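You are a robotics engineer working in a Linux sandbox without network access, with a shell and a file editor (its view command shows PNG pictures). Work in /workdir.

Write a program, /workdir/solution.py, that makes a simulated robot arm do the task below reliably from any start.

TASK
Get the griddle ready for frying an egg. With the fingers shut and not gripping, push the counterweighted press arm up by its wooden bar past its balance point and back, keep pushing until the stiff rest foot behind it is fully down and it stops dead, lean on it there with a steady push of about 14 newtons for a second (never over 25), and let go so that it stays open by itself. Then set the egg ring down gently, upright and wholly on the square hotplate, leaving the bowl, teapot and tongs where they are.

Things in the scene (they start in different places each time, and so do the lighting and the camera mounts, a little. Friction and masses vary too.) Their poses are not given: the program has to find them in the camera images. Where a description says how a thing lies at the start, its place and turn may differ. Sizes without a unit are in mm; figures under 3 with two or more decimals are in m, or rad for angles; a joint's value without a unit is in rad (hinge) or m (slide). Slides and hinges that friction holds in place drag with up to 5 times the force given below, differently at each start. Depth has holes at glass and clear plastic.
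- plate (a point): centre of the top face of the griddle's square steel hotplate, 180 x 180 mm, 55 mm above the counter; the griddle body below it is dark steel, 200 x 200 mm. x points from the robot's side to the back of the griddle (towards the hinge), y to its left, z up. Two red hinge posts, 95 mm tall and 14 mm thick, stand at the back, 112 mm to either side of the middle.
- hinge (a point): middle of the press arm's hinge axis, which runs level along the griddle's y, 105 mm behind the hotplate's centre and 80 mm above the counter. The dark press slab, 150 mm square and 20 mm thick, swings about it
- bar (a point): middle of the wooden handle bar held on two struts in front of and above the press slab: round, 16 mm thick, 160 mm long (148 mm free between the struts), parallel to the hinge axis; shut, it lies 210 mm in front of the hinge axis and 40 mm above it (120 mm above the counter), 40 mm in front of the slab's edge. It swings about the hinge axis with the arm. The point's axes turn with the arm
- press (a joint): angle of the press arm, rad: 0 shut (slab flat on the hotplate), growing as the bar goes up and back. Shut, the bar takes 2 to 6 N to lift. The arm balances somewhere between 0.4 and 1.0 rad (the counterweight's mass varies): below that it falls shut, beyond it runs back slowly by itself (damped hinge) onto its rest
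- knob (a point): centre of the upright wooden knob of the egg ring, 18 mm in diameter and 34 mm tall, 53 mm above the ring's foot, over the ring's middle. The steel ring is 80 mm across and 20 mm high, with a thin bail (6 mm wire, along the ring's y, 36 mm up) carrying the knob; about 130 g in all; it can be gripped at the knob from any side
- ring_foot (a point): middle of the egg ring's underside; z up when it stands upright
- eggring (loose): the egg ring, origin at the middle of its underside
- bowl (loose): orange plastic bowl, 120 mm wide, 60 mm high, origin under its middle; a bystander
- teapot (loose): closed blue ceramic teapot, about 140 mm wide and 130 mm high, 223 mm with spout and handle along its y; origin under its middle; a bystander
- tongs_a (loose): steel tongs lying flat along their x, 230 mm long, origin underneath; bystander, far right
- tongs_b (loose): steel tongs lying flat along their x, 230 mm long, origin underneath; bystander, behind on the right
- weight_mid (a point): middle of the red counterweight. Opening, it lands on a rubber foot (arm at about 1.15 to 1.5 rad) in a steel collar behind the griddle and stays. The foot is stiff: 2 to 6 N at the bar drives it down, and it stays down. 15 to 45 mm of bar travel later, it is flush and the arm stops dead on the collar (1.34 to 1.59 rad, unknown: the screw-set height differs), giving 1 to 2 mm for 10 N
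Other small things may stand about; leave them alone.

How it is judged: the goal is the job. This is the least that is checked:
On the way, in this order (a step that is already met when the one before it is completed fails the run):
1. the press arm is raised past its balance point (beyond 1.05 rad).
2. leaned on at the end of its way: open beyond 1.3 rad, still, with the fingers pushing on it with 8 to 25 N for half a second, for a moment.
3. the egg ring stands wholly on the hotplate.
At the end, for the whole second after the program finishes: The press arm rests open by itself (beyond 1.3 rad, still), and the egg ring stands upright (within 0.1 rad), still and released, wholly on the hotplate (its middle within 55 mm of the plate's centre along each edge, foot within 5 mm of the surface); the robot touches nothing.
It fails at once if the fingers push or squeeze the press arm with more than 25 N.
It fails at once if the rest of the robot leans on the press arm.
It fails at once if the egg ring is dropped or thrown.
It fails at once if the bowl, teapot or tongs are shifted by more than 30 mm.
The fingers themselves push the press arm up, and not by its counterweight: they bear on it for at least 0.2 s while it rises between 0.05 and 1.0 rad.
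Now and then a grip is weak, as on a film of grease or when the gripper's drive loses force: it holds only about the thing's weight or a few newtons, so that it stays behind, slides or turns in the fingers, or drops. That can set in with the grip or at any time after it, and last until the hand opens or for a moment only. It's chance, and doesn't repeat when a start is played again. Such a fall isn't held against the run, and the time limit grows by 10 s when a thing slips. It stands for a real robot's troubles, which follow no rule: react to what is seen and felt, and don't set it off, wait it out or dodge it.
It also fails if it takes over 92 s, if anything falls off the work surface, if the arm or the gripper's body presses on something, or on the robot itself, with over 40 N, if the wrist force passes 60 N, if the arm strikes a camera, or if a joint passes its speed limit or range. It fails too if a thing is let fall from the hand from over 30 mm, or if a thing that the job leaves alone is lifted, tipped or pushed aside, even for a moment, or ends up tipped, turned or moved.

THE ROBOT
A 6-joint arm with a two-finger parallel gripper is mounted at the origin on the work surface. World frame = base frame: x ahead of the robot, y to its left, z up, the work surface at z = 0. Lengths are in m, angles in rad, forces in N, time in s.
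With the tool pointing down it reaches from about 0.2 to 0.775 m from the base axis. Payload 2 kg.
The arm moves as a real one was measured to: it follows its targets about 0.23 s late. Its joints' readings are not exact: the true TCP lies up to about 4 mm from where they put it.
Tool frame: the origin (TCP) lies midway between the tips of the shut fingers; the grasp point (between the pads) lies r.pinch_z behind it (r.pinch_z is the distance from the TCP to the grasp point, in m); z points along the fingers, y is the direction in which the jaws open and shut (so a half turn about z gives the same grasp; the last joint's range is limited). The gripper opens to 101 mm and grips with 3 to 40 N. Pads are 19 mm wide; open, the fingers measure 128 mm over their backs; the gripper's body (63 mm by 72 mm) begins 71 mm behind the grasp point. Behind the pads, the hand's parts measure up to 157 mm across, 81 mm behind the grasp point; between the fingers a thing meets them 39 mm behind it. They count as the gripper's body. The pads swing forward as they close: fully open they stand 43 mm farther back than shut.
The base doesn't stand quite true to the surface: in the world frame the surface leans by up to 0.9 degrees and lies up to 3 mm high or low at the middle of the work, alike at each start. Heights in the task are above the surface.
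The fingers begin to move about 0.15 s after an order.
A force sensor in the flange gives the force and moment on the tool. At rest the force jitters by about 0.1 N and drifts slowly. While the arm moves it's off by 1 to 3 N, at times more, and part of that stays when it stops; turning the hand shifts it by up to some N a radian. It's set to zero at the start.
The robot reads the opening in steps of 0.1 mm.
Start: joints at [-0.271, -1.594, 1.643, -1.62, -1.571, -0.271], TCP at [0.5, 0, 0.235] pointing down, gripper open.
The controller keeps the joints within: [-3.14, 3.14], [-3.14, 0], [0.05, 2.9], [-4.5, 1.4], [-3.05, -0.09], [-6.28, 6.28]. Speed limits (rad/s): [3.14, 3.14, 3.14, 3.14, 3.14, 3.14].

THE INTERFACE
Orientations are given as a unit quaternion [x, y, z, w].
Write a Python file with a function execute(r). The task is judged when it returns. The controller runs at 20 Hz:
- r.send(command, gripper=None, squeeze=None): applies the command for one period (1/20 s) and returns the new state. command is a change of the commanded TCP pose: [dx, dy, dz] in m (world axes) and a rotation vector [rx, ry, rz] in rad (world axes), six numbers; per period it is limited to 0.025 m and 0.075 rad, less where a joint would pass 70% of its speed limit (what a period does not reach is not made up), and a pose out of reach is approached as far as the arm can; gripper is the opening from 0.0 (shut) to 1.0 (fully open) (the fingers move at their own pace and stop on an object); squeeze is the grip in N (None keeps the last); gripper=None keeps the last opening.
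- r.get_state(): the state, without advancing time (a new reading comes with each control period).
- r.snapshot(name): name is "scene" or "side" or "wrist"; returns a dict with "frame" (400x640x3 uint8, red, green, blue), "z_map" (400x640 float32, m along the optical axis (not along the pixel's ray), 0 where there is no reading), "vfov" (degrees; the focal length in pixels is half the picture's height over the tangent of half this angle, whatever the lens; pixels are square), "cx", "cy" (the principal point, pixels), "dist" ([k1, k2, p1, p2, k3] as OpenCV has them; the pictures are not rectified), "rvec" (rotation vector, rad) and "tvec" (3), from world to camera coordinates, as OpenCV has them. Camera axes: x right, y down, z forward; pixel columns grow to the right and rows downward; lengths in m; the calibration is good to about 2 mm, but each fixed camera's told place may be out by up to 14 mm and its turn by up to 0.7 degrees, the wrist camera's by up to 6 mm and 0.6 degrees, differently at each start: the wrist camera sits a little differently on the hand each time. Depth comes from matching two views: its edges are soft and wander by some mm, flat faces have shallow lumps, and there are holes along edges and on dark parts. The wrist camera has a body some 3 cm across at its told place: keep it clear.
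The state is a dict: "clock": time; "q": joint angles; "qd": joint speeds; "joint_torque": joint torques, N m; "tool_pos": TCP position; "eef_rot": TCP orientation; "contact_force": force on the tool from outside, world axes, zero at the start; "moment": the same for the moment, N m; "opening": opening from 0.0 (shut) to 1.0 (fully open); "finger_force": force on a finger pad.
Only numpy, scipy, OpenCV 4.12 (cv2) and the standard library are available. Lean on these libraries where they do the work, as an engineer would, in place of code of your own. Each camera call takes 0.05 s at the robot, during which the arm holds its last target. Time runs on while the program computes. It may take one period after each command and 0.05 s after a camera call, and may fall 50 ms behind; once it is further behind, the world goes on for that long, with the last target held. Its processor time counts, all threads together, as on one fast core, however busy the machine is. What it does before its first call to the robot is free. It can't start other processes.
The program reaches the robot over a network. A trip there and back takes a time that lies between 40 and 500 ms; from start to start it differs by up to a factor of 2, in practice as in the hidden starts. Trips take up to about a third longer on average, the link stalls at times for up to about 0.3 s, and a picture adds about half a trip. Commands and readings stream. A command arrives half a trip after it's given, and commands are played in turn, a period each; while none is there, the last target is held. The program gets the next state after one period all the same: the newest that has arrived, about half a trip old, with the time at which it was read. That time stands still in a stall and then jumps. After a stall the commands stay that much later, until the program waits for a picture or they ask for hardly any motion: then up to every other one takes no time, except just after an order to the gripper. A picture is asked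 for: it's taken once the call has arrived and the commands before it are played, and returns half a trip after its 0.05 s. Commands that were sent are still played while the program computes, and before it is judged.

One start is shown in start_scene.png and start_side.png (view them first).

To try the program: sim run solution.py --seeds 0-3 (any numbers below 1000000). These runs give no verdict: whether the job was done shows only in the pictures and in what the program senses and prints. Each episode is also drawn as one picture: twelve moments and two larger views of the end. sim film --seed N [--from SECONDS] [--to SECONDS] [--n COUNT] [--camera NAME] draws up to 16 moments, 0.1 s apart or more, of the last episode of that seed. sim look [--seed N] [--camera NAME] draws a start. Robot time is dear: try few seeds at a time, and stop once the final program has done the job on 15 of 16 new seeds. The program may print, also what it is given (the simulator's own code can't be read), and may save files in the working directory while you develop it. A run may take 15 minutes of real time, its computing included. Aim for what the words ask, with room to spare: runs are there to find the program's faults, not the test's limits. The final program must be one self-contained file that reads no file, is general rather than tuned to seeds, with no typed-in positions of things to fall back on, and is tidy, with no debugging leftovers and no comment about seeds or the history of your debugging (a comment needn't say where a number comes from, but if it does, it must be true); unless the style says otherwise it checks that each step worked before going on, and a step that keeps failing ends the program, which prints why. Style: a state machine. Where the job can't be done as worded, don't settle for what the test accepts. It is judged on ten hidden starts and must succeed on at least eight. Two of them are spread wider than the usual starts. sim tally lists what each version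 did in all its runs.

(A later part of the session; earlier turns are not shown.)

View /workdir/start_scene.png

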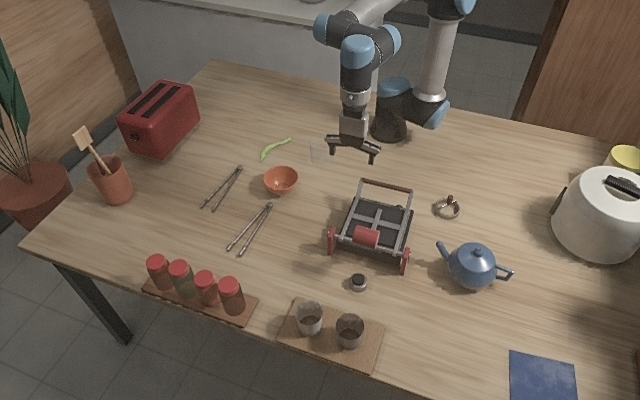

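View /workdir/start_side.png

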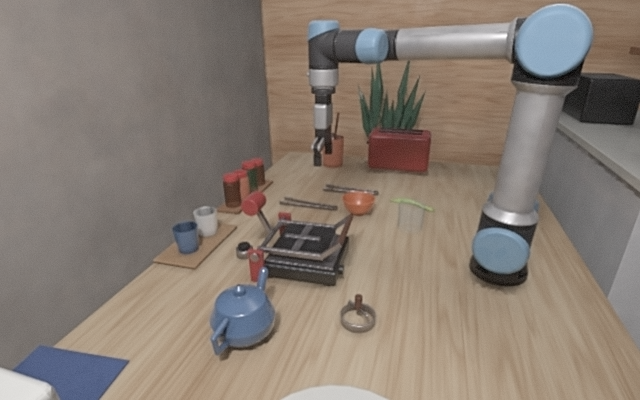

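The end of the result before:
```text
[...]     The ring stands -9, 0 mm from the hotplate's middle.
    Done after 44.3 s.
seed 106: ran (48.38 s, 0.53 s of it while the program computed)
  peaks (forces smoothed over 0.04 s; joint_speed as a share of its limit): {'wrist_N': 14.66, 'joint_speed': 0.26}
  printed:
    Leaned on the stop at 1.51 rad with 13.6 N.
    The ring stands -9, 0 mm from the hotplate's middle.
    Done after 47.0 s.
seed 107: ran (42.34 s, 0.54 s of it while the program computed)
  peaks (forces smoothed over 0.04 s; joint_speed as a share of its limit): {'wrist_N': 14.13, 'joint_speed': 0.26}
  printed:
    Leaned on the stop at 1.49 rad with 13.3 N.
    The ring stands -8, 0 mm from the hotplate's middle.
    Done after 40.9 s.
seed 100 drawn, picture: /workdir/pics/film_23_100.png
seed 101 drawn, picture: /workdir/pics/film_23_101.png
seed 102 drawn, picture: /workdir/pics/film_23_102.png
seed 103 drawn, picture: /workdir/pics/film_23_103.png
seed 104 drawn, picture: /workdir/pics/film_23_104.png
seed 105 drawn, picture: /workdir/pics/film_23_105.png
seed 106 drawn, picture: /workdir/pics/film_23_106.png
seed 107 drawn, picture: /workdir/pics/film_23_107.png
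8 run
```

```bash
cd /workdir; sim film --seed 100 --from 34.5 --to 38.5 --n 12 --camera wrist; cat solution.py rec.py > dev.py; sim run dev.py --seeds 100 | tee o.txt; python3 - <<'E'
import pickle,re
log,_=pickle.load(open('/workdir/'+re.search(r'data/\S+',open('/workdir/o.txt').read())[0],'rb'))
for c,k,s in log:
    if 35<s['clock']<38: print(round(s['clock'],2),round(s['opening']*101,1),round(s['finger_force'],1),s['contact_force'].round(1),s['tool_pos'].round(4))
E
```

```text
picture: /workdir/pics/part_2_100.png
seed 100: ran (42.47 s, 0.56 s of it while the program computed)
  peaks (forces smoothed over 0.04 s; joint_speed as a share of its limit): {'wrist_N': 14.02, 'joint_speed': 0.26}
  printed:
    Leaned on the stop at 1.41 rad with 13.4 N.
    The ring stands -8, -1 mm from the hotplate's middle.
    Done after 41.0 s.
    saved data/r225732177.pkl
seed 100 drawn, picture: /workdir/pics/film_24_100.png
1 run
35.05 17.0 17.2 [-0.8  0.2 -0.1] [ 0.5634 -0.0743  0.133 ]
35.1 17.0 17.2 [-0.   0.7 -0.6] [ 0.5641 -0.0777  0.133 ]
35.15 17.0 17.2 [ 0.5  0.3 -1.1] [ 0.5645 -0.0801  0.1331]
35.2 17.0 17.2 [-0.6  0.3 -0.9] [ 0.5648 -0.0818  0.133 ]
35.25 17.0 17.2 [-0.2  0.3 -1. ] [ 0.565  -0.0829  0.133 ]
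35.3 17.0 17.2 [-0.7  0.5 -0.7] [ 0.5652 -0.0836  0.133 ]
35.35 17.0 17.2 [-0.4  0.4 -0.7] [ 0.5653 -0.0841  0.133 ]
35.58 17.0 17.2 [-0.4  0.8 -0.9] [ 0.5654 -0.0849  0.1331]
35.63 17.0 17.2 [-0.6  0.7 -0.8] [ 0.5654 -0.0849  0.1331]
35.68 17.0 17.2 [-0.6  0.8 -0.9] [ 0.5654 -0.0849  0.1331]
35.73 17.0 17.2 [-1.   0.8 -1.2] [ 0.5654 -0.085   0.1331]
35.78 17.0 17.2 [-0.7  0.5 -1.1] [ 0.5654 -0.085   0.1331]
35.83 17.0 17.2 [-0.6  0.7 -0.6] [ 0.5654 -0.085   0.1331]
35.88 17.0 17.2 [-0.8  0.7 -1.2] [ 0.5654 -0.085   0.1331]
35.93 17.0 17.2 [-0.6  0.6 -0.9] [ 0.5655 -0.085   0.133 ]
35.98 17.0 17.2 [-0.4  0.6 -0.8] [ 0.5655 -0.085   0.1328]
36.03 17.0 17.2 [-0.9  0.6 -0.5] [ 0.5655 -0.085   0.1325]
36.08 17.0 17.2 [-1.1  0.6 -0.1] [ 0.5655 -0.085   0.1319]
36.13 17.0 17.2 [-1.4  0.3 -0.6] [ 0.5655 -0.085   0.131 ]
36.18 17.0 17.2 [-1.1 -0.1 -0.5] [ 0.5655 -0.0851  0.1299]
36.23 17.0 17.2 [-1.2 -0.1 -0.7] [ 0.5655 -0.0851  0.1286]
36.27 17.0 17.2 [-0.4 -0.2 -0.4] [ 0.5655 -0.0851  0.1273]
36.33 17.0 17.2 [-0.6 -0.3 -0.1] [ 0.5654 -0.0851  0.1254]
36.38 17.0 17.2 [-1.1  0.2 -0.5] [ 0.5654 -0.0852  0.1236]
36.43 17.0 17.2 [ 0.1  0.5 -0.5] [ 0.5654 -0.0852  0.1218]
36.48 17.0 17.2 [-0.1  0.6 -0.7] [ 0.5654 -0.0852  0.1199]
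36.53 17.0 17.2 [-0.  -0.3 -0.2] [ 0.5654 -0.0852  0.118 ]
36.58 17.0 17.2 [-0.7  0.2 -1. ] [ 0.5654 -0.0853  0.1163]
36.63 17.0 17.2 [ 0.1  0.7 -0.7] [ 0.5654 -0.0853  0.1146]
36.68 17.0 17.2 [-0.6 -0.1 -0.3] [ 0.5654 -0.0853  0.1131]
36.73 17.0 17.2 [-0.7 -0.1 -0.7] [ 0.5653 -0.0853  0.1119]
36.77 17.0 17.2 [-0.7 -0.6 -0.5] [ 0.5653 -0.0853  0.111 ]
36.83 17.0 17.2 [-0.4  0.  -0.6] [ 0.5653 -0.0853  0.1101]
36.88 17.0 17.2 [-0.4  0.3 -0.8] [ 0.5653 -0.0853  0.1096]
36.93 17.0 17.2 [-0.9 -0.1 -0.4] [ 0.5653 -0.0853  0.1093]
36.98 17.0 17.2 [-0.7  0.  -0.6] [ 0.5653 -0.0853  0.1091]
37.03 17.0 17.2 [-0.8 -0.  -0.7] [ 0.5653 -0.0853  0.1089]
37.08 17.0 17.2 [-0.4  0.3 -0.4] [ 0.5653 -0.0853  0.1088]
37.13 17.0 17.2 [-0.6  0.  -0.2] [ 0.5653 -0.0854  0.1088]
37.18 17.0 17.2 [-0.5  0.2 -0.1] [ 0.5653 -0.0854  0.1087]
37.23 17.0 17.2 [-0.7 -0.1 -0.3] [ 0.5653 -0.0854  0.1087]
37.28 17.0 17.2 [-0.6  0.1 -0.3] [ 0.5653 -0.0854  0.1087]
37.33 17.0 17.2 [-0.8  0.2 -0.3] [ 0.5653 -0.0854  0.1087]
37.38 17.0 17.2 [-0.7  0.3 -0.3] [ 0.5653 -0.0854  0.1086]
37.43 17.0 17.2 [-0.8  0.  -0.4] [ 0.5653 -0.0854  0.1084]
37.48 17.0 17.2 [-0.9 -0.1 -0.8] [ 0.5653 -0.0854  0.1082]
37.53 17.0 17.2 [-0.5 -0.2 -0.5] [ 0.5653 -0.0854  0.108 ]
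37.58 17.0 17.2 [-0.5  0.  -0.7] [ 0.5653 -0.0854  0.1079]
37.63 17.0 17.2 [-0.7  0.  -0.4] [ 0.5653 -0.0854  0.1077]
37.68 17.0 17.2 [-0.8 -0.1 -0.4] [ 0.5653 -0.0854  0.1076]
37.73 17.0 17.2 [-0.6  0.3 -0.1] [ 0.5653 -0.0854  0.1074]
37.78 17.0 17.2 [-0.6  0.2 -0.6] [ 0.5653 -0.0854  0.1072]
37.83 17.0 17.2 [-0.8  0.3 -0.7] [ 0.5653 -0.0854  0.107 ]
37.88 17.0 17.2 [-0.8  0.  -0.4] [ 0.5653 -0.0854  0.1069]
37.93 17.0 17.2 [-0.7  0.3 -0.7] [ 0.5653 -0.0854  0.1067]
37.98 17.0 17.2 [-0.8  0.4 -0.3] [ 0.5653 -0.0854  0.1065]
```

View /workdir/pics/part_2_100.png

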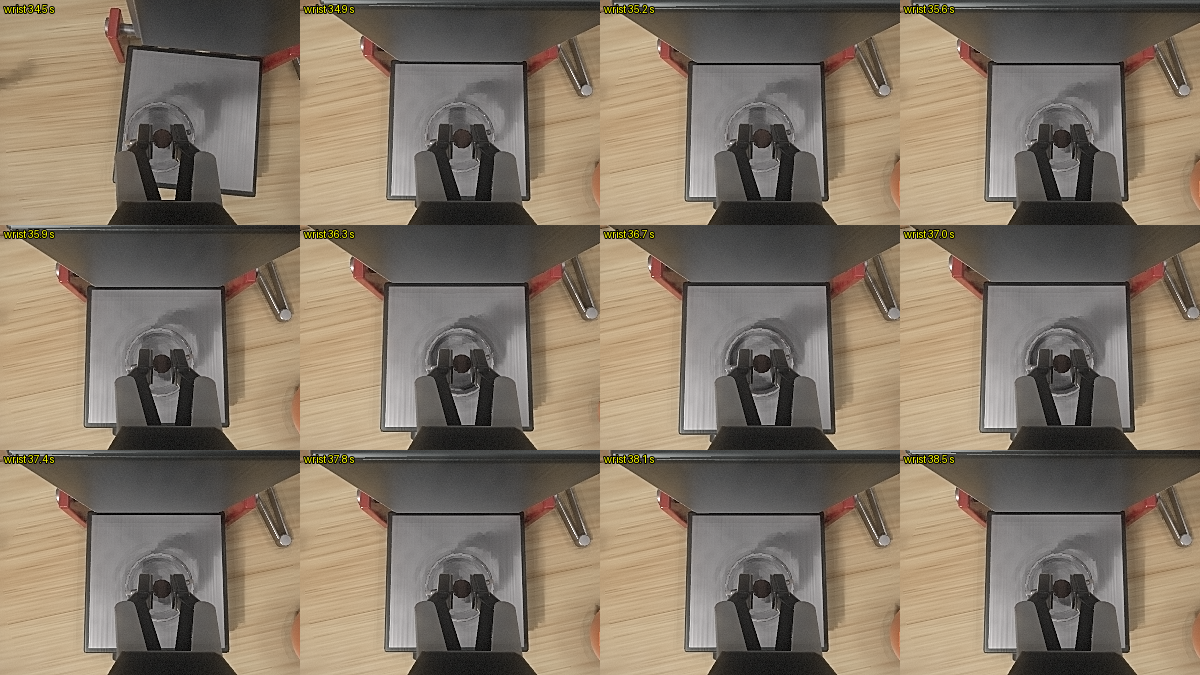

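```bash
cd /workdir; for s in $(seq 200 247); do sim look --seed $s --camera scene; done | awk '{print $2}' > l.txt
python3 - <<'E'
import cv2,numpy as np
ims=[cv2.resize(cv2.imread(l.strip())[110:330,180:540],None,fx=.85,fy=.85) for l in open('/workdir/l.txt')]
for i,m in enumerate(ims): cv2.putText(m,str(200+i),(3,16),0,.6,(0,255,255),2)
cv2.imwrite('/workdir/pics/m.png',np.vstack([np.hstack(ims[i:i+6]) for i in range(0,48,6)]))
E
```

View /workdir/pics/m.png

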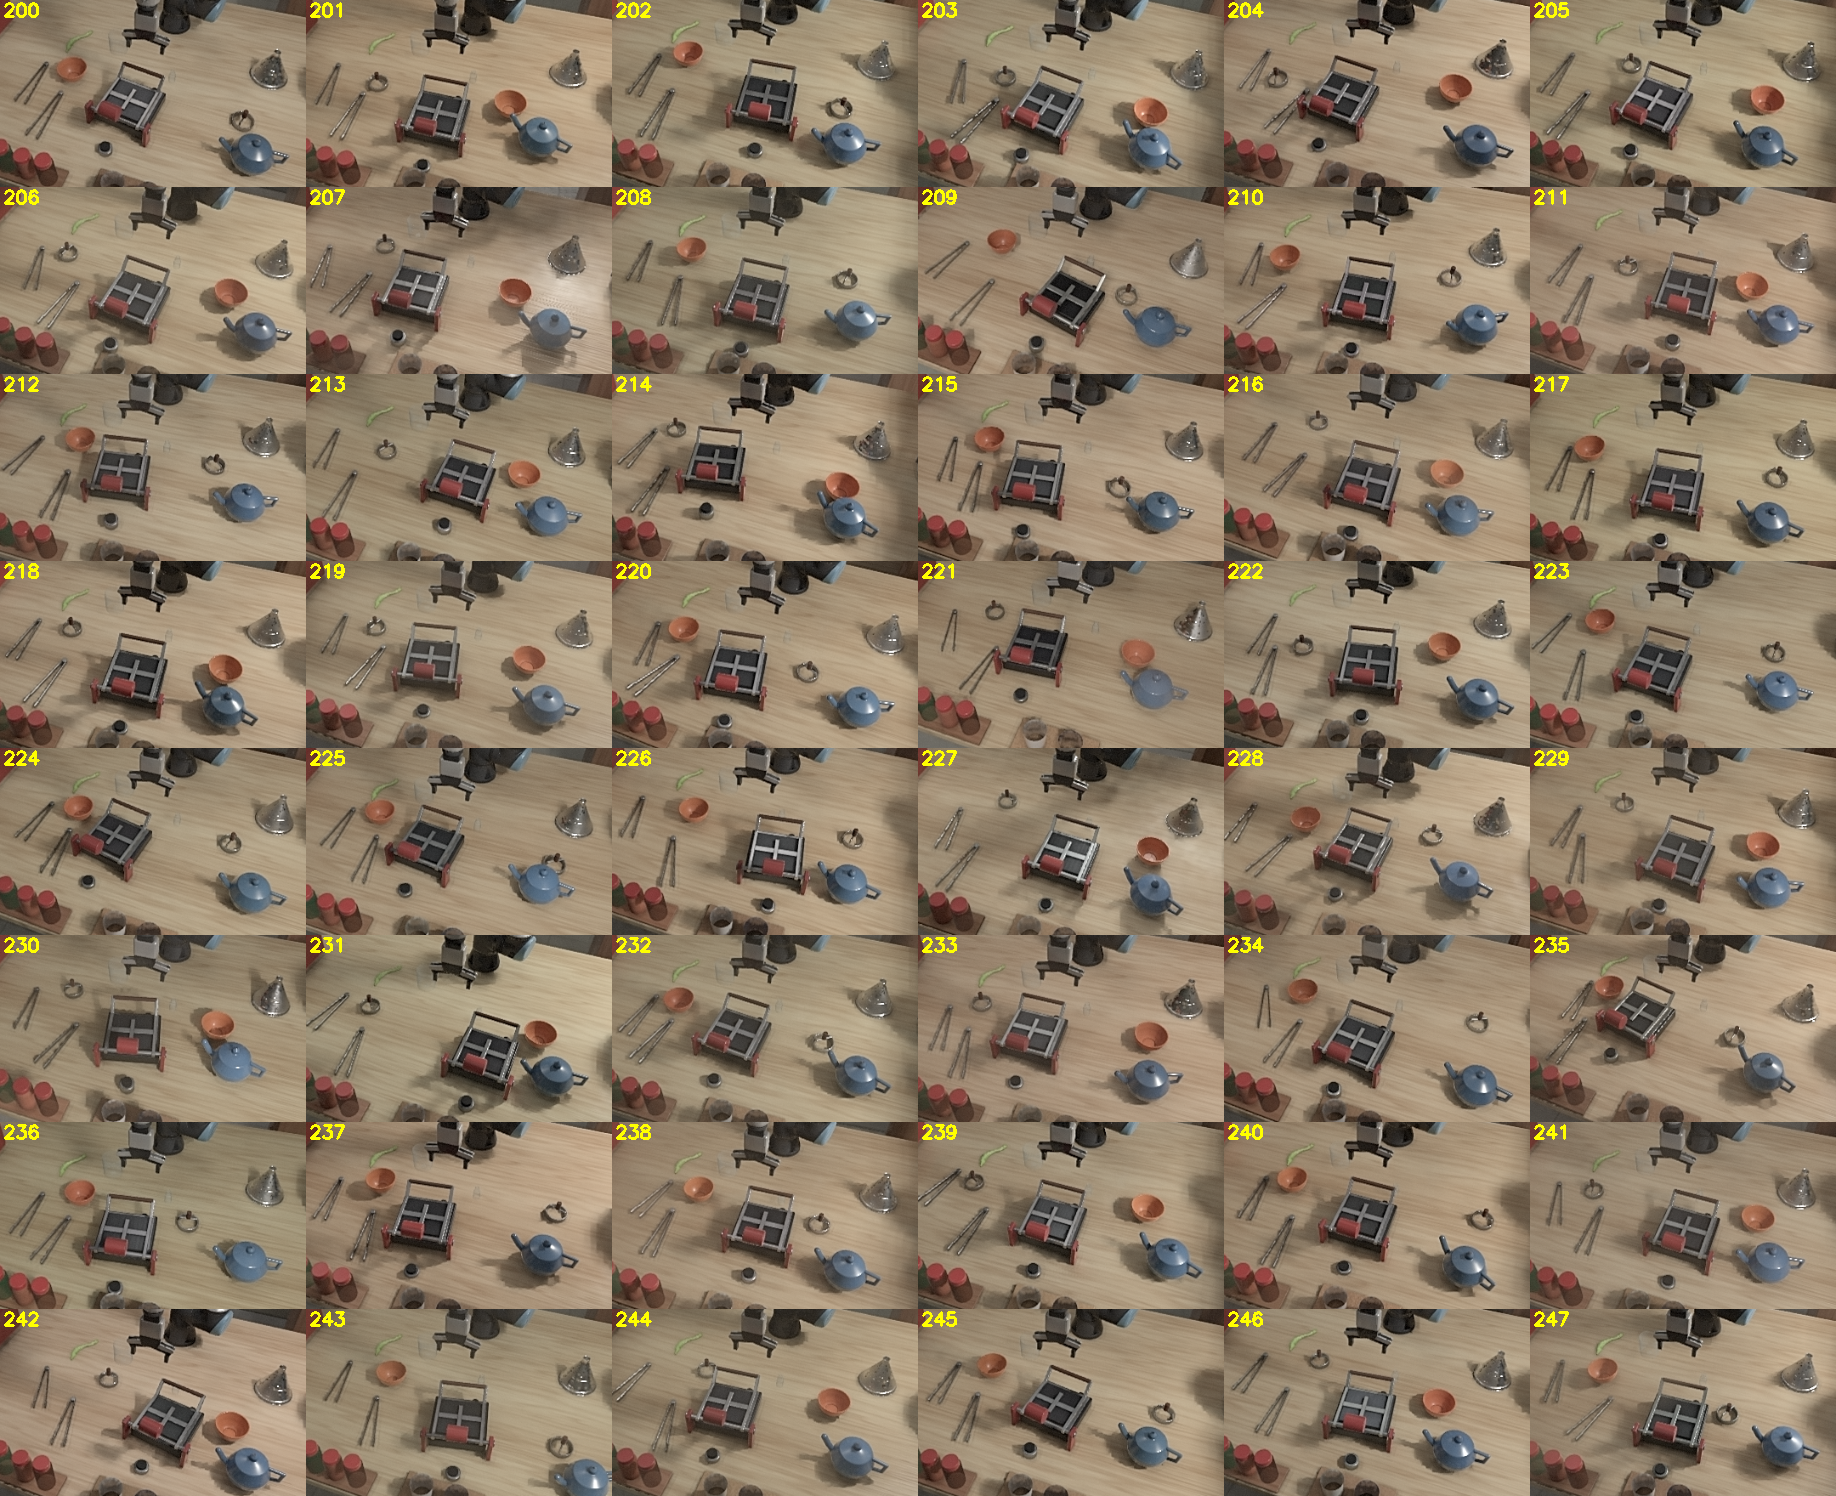

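```bash
cd /workdir; sim run solution.py --seeds 209,214,225,231,232,235,244,247
```

```text
seed 209: ran (42.4 s, 0.52 s of it while the program computed)
  peaks (forces smoothed over 0.04 s; joint_speed as a share of its limit): {'wrist_N': 13.83, 'joint_speed': 0.29}
  printed:
    Leaned on the stop at 1.41 rad with 13.4 N.
    The ring stands -8, -0 mm from the hotplate's middle.
    Done after 41.0 s.
seed 214: ran (43.22 s, 0.45 s of it while the program computed)
  peaks (forces smoothed over 0.04 s; joint_speed as a share of its limit): {'wrist_N': 14.05, 'joint_speed': 0.25}
  printed:
    Leaned on the stop at 1.37 rad with 13.3 N.
    The ring stands -10, -1 mm from the hotplate's middle.
    Done after 41.8 s.
seed 225: ran (43.26 s, 0.63 s of it while the program computed)
  peaks (forces smoothed over 0.04 s; joint_speed as a share of its limit): {'wrist_N': 14.73, 'joint_speed': 0.27}
  printed:
    Leaned on the stop at 1.49 rad with 13.4 N.
    The ring stands -9, -0 mm from the hotplate's middle.
    Done after 41.8 s.
seed 231: ran (47.06 s, 0.55 s of it while the program computed)
  peaks (forces smoothed over 0.04 s; joint_speed as a share of its limit): {'wrist_N': 14.08, 'joint_speed': 0.26}
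  printed:
    Leaned on the stop at 1.44 rad with 13.4 N.
    The ring stands -10, 1 mm from the hotplate's middle.
    Done after 45.6 s.
seed 232: ran (42.93 s, 0.57 s of it while the program computed)
  peaks (forces smoothed over 0.04 s; joint_speed as a share of its limit): {'wrist_N': 15.03, 'joint_speed': 0.27}
  printed:
    Leaned on the stop at 1.50 rad with 13.4 N.
    The ring stands -8, -0 mm from the hotplate's middle.
    Done after 41.5 s.
seed 235: ran (45.77 s, 0.51 s of it while the program computed)
  peaks (forces smoothed over 0.04 s; joint_speed as a share of its limit): {'wrist_N': 14.01, 'joint_speed': 0.26}
  printed:
    Leaned on the stop at 1.40 rad with 13.4 N.
    The ring stands -10, 0 mm from the hotplate's middle.
    Done after 44.4 s.
seed 244: ran (44.54 s, 0.45 s of it while the program computed)
  peaks (forces smoothed over 0.04 s; joint_speed as a share of its limit): {'wrist_N': 14.74, 'joint_speed': 0.29}
  printed:
    Leaned on the stop at 1.49 rad with 13.5 N.
    The ring stands -9, -1 mm from the hotplate's middle.
    Done after 43.1 s.
seed 247: ran (42.16 s, 0.6 s of it while the program computed)
  peaks (forces smoothed over 0.04 s; joint_speed as a share of its limit): {'wrist_N': 14.39, 'joint_speed': 0.3}
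  printed:
    Leaned on the stop at 1.47 rad with 13.4 N.
    The ring stands -9, -0 mm from the hotplate's middle.
    Done after 40.7 s.
seed 209 drawn, picture: /workdir/pics/film_32_209.png
seed 214 drawn, picture: /workdir/pics/film_32_214.png
seed 225 drawn, picture: /workdir/pics/film_32_225.png
seed 231 drawn, picture: /workdir/pics/film_32_231.png
seed 232 drawn, picture: /workdir/pics/film_32_232.png
seed 235 drawn, picture: /workdir/pics/film_32_235.png
seed 244 drawn, picture: /workdir/pics/film_32_244.png
seed 247 drawn, picture: /workdir/pics/film_32_247.png
8 run
```

```bash
cd /workdir; python3 - <<'E'
import cv2,numpy as np
for name,fs in (('a',['pics/film_23_%d.png'%s for s in range(100,108)]),('b',['pics/film_32_%d.png'%s for s in (209,214,225,231,232,235,244,247)])):
    T=[]
    for f in fs:
        m=cv2.imread(f); a=m[0:225,0:300]; b=m[450:675,900:1200]
        c=lambda x:cv2.resize(x[60:190,40:290],(432,225),interpolation=cv2.INTER_CUBIC)
        d=np.clip(cv2.absdiff(a,b).astype(int)*3,0,255).astype(np.uint8)
        T.append(np.hstack([c(b),c(d),cv2.resize(m[675:,:],(600,225))]))
    cv2.imwrite('pics/chk_%s.png'%name,np.vstack(T))
E
sim film --seed 235 --from 31 --to 39 --n 12 --camera wrist; sim tally; grep -n "DBG\|seed" solution.py
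```

View /workdir/pics/chk_a.png

View /workdir/pics/chk_b.png

```text
picture: /workdir/pics/part_3_235.png
version 1, collect.py: 4 runs, on seeds 0-3; peak wrist force 1 N, highest fall 0 mm, largest shift of a thing to be left alone 0 mm
version 2, dev.py: 1 runs, on seeds 0; peak wrist force 23 N, highest fall 0 mm, largest shift of a thing to be left alone 0 mm
version 3, dev.py: 4 runs, on seeds 1-4; peak wrist force 14 N, highest fall 0 mm, largest shift of a thing to be left alone 0 mm
version 4, dev.py: 3 runs, on seeds 5-7; peak wrist force 14 N, highest fall 16 mm, largest shift of a thing to be left alone 0 mm
version 5, dev.py: 3 runs, on seeds 5-7; peak wrist force 15 N, highest fall 56 mm, largest shift of a thing to be left alone 0 mm
version 6, solution.py as it stands: 16 runs, on seeds 100-107,209,214,225,231-232,235,244,247; peak wrist force 15 N, highest fall 0 mm, largest shift of a thing to be left alone 0 mm
version 7, dev.py: 1 runs, on seeds 100; peak wrist force 14 N, highest fall 0 mm, largest shift of a thing to be left alone 0 mm
```

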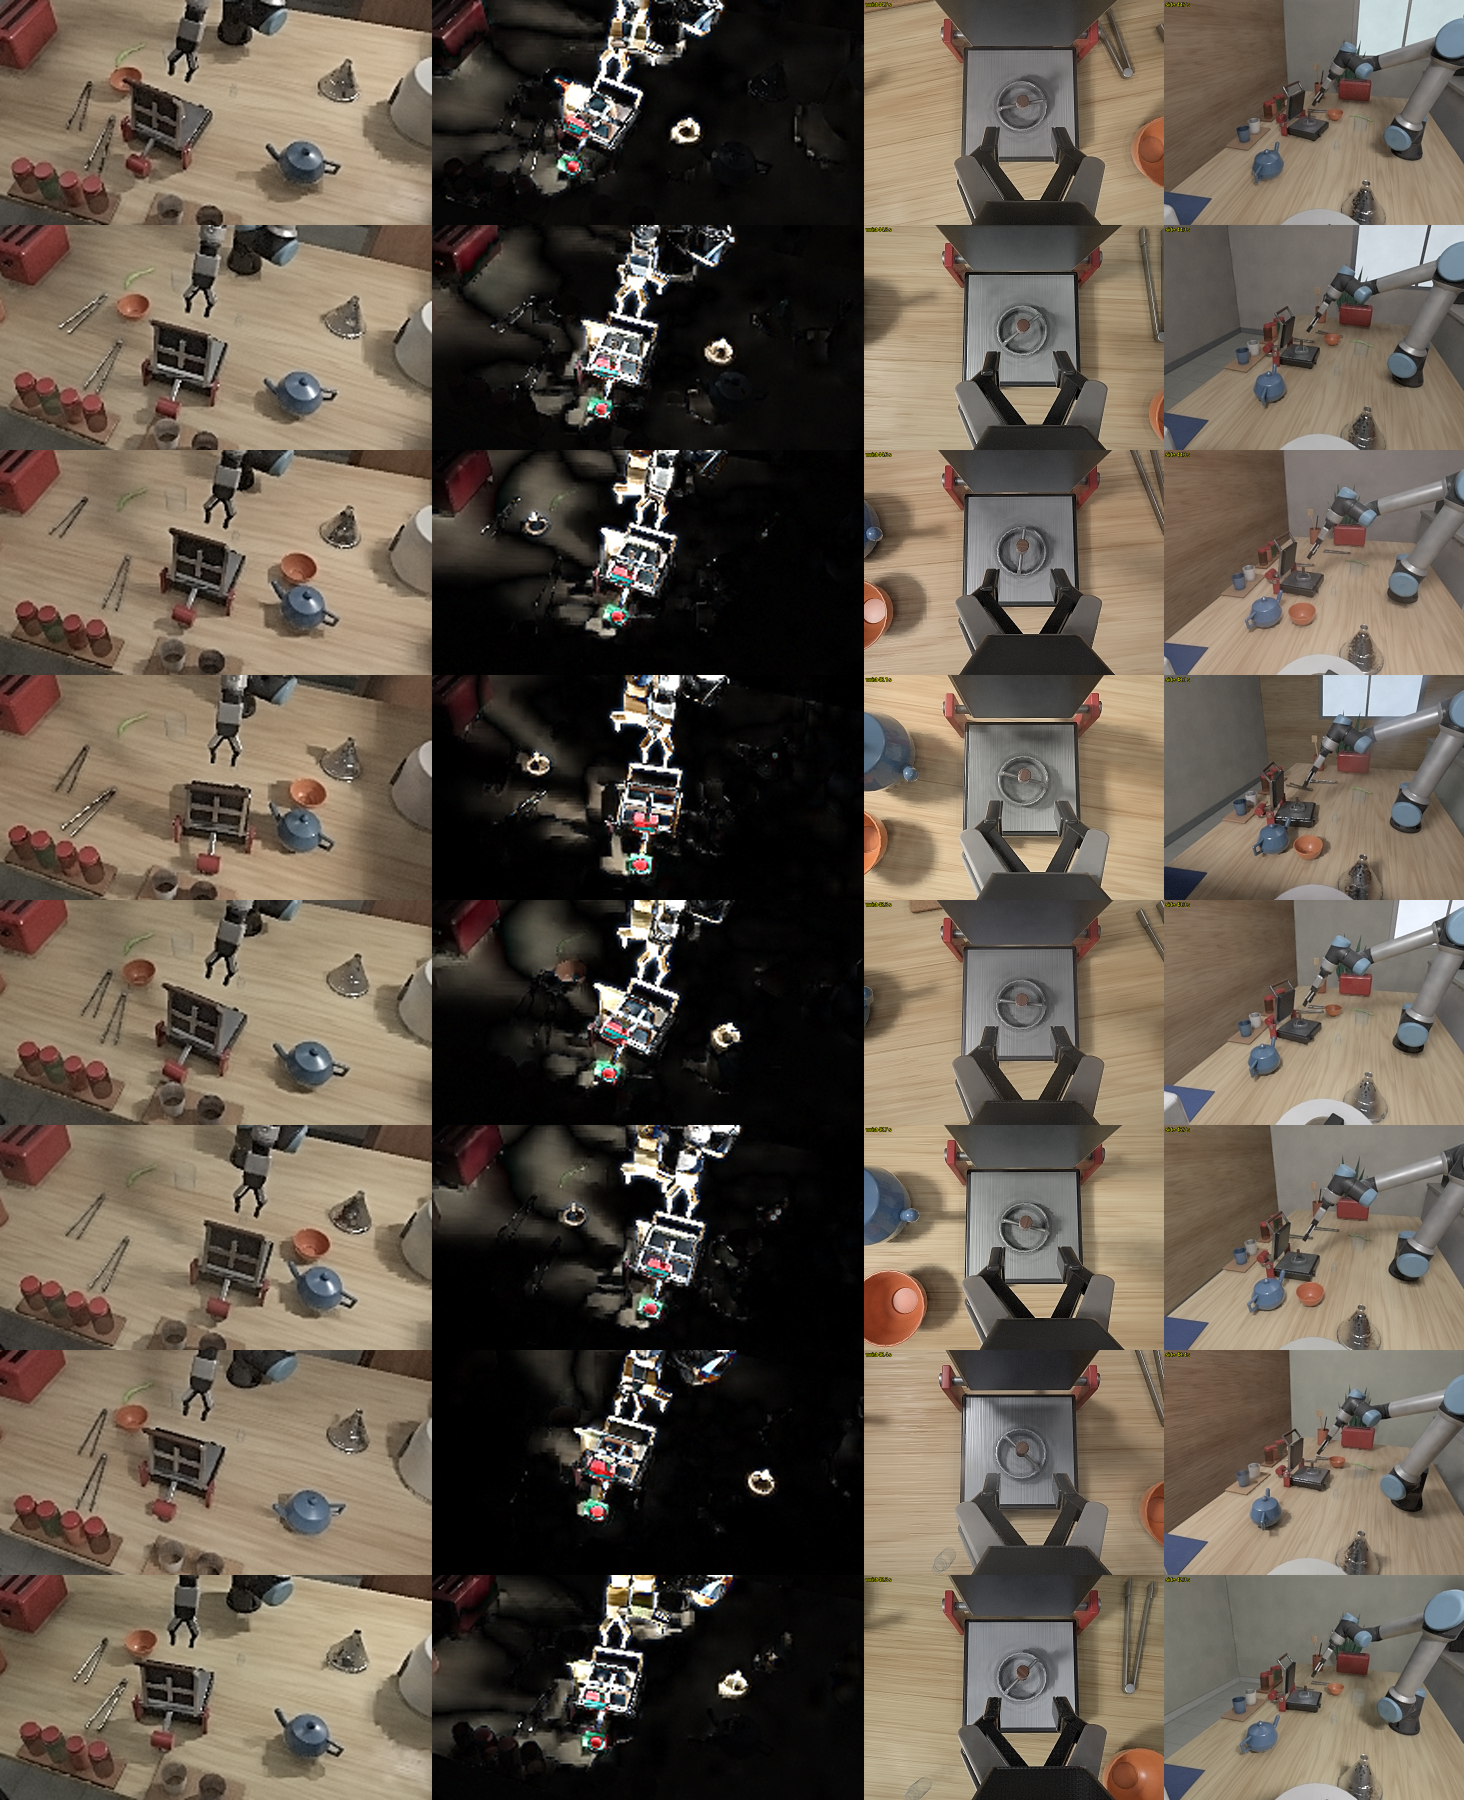

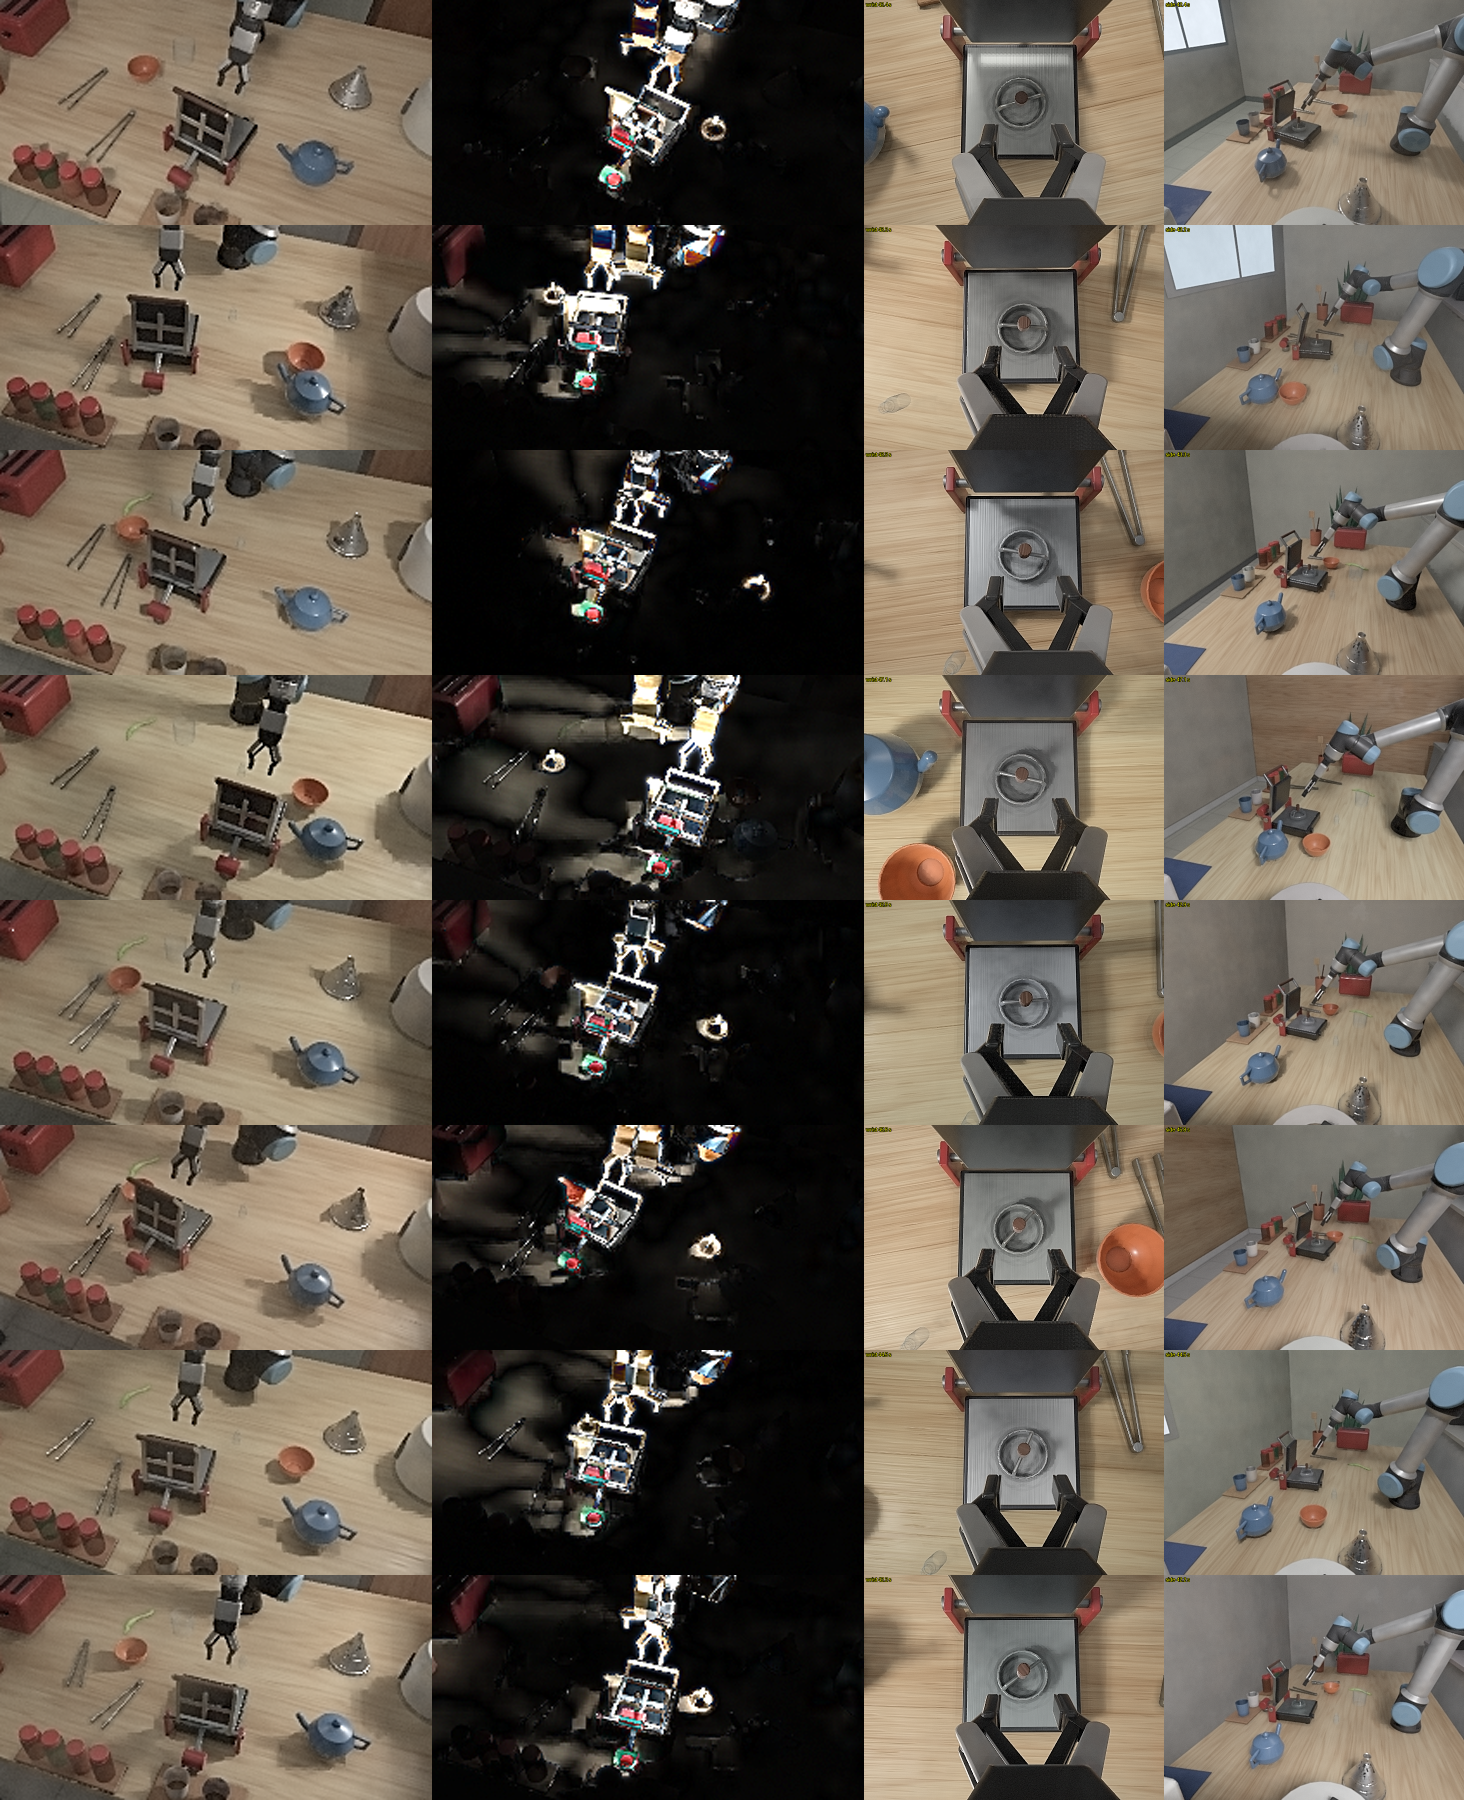

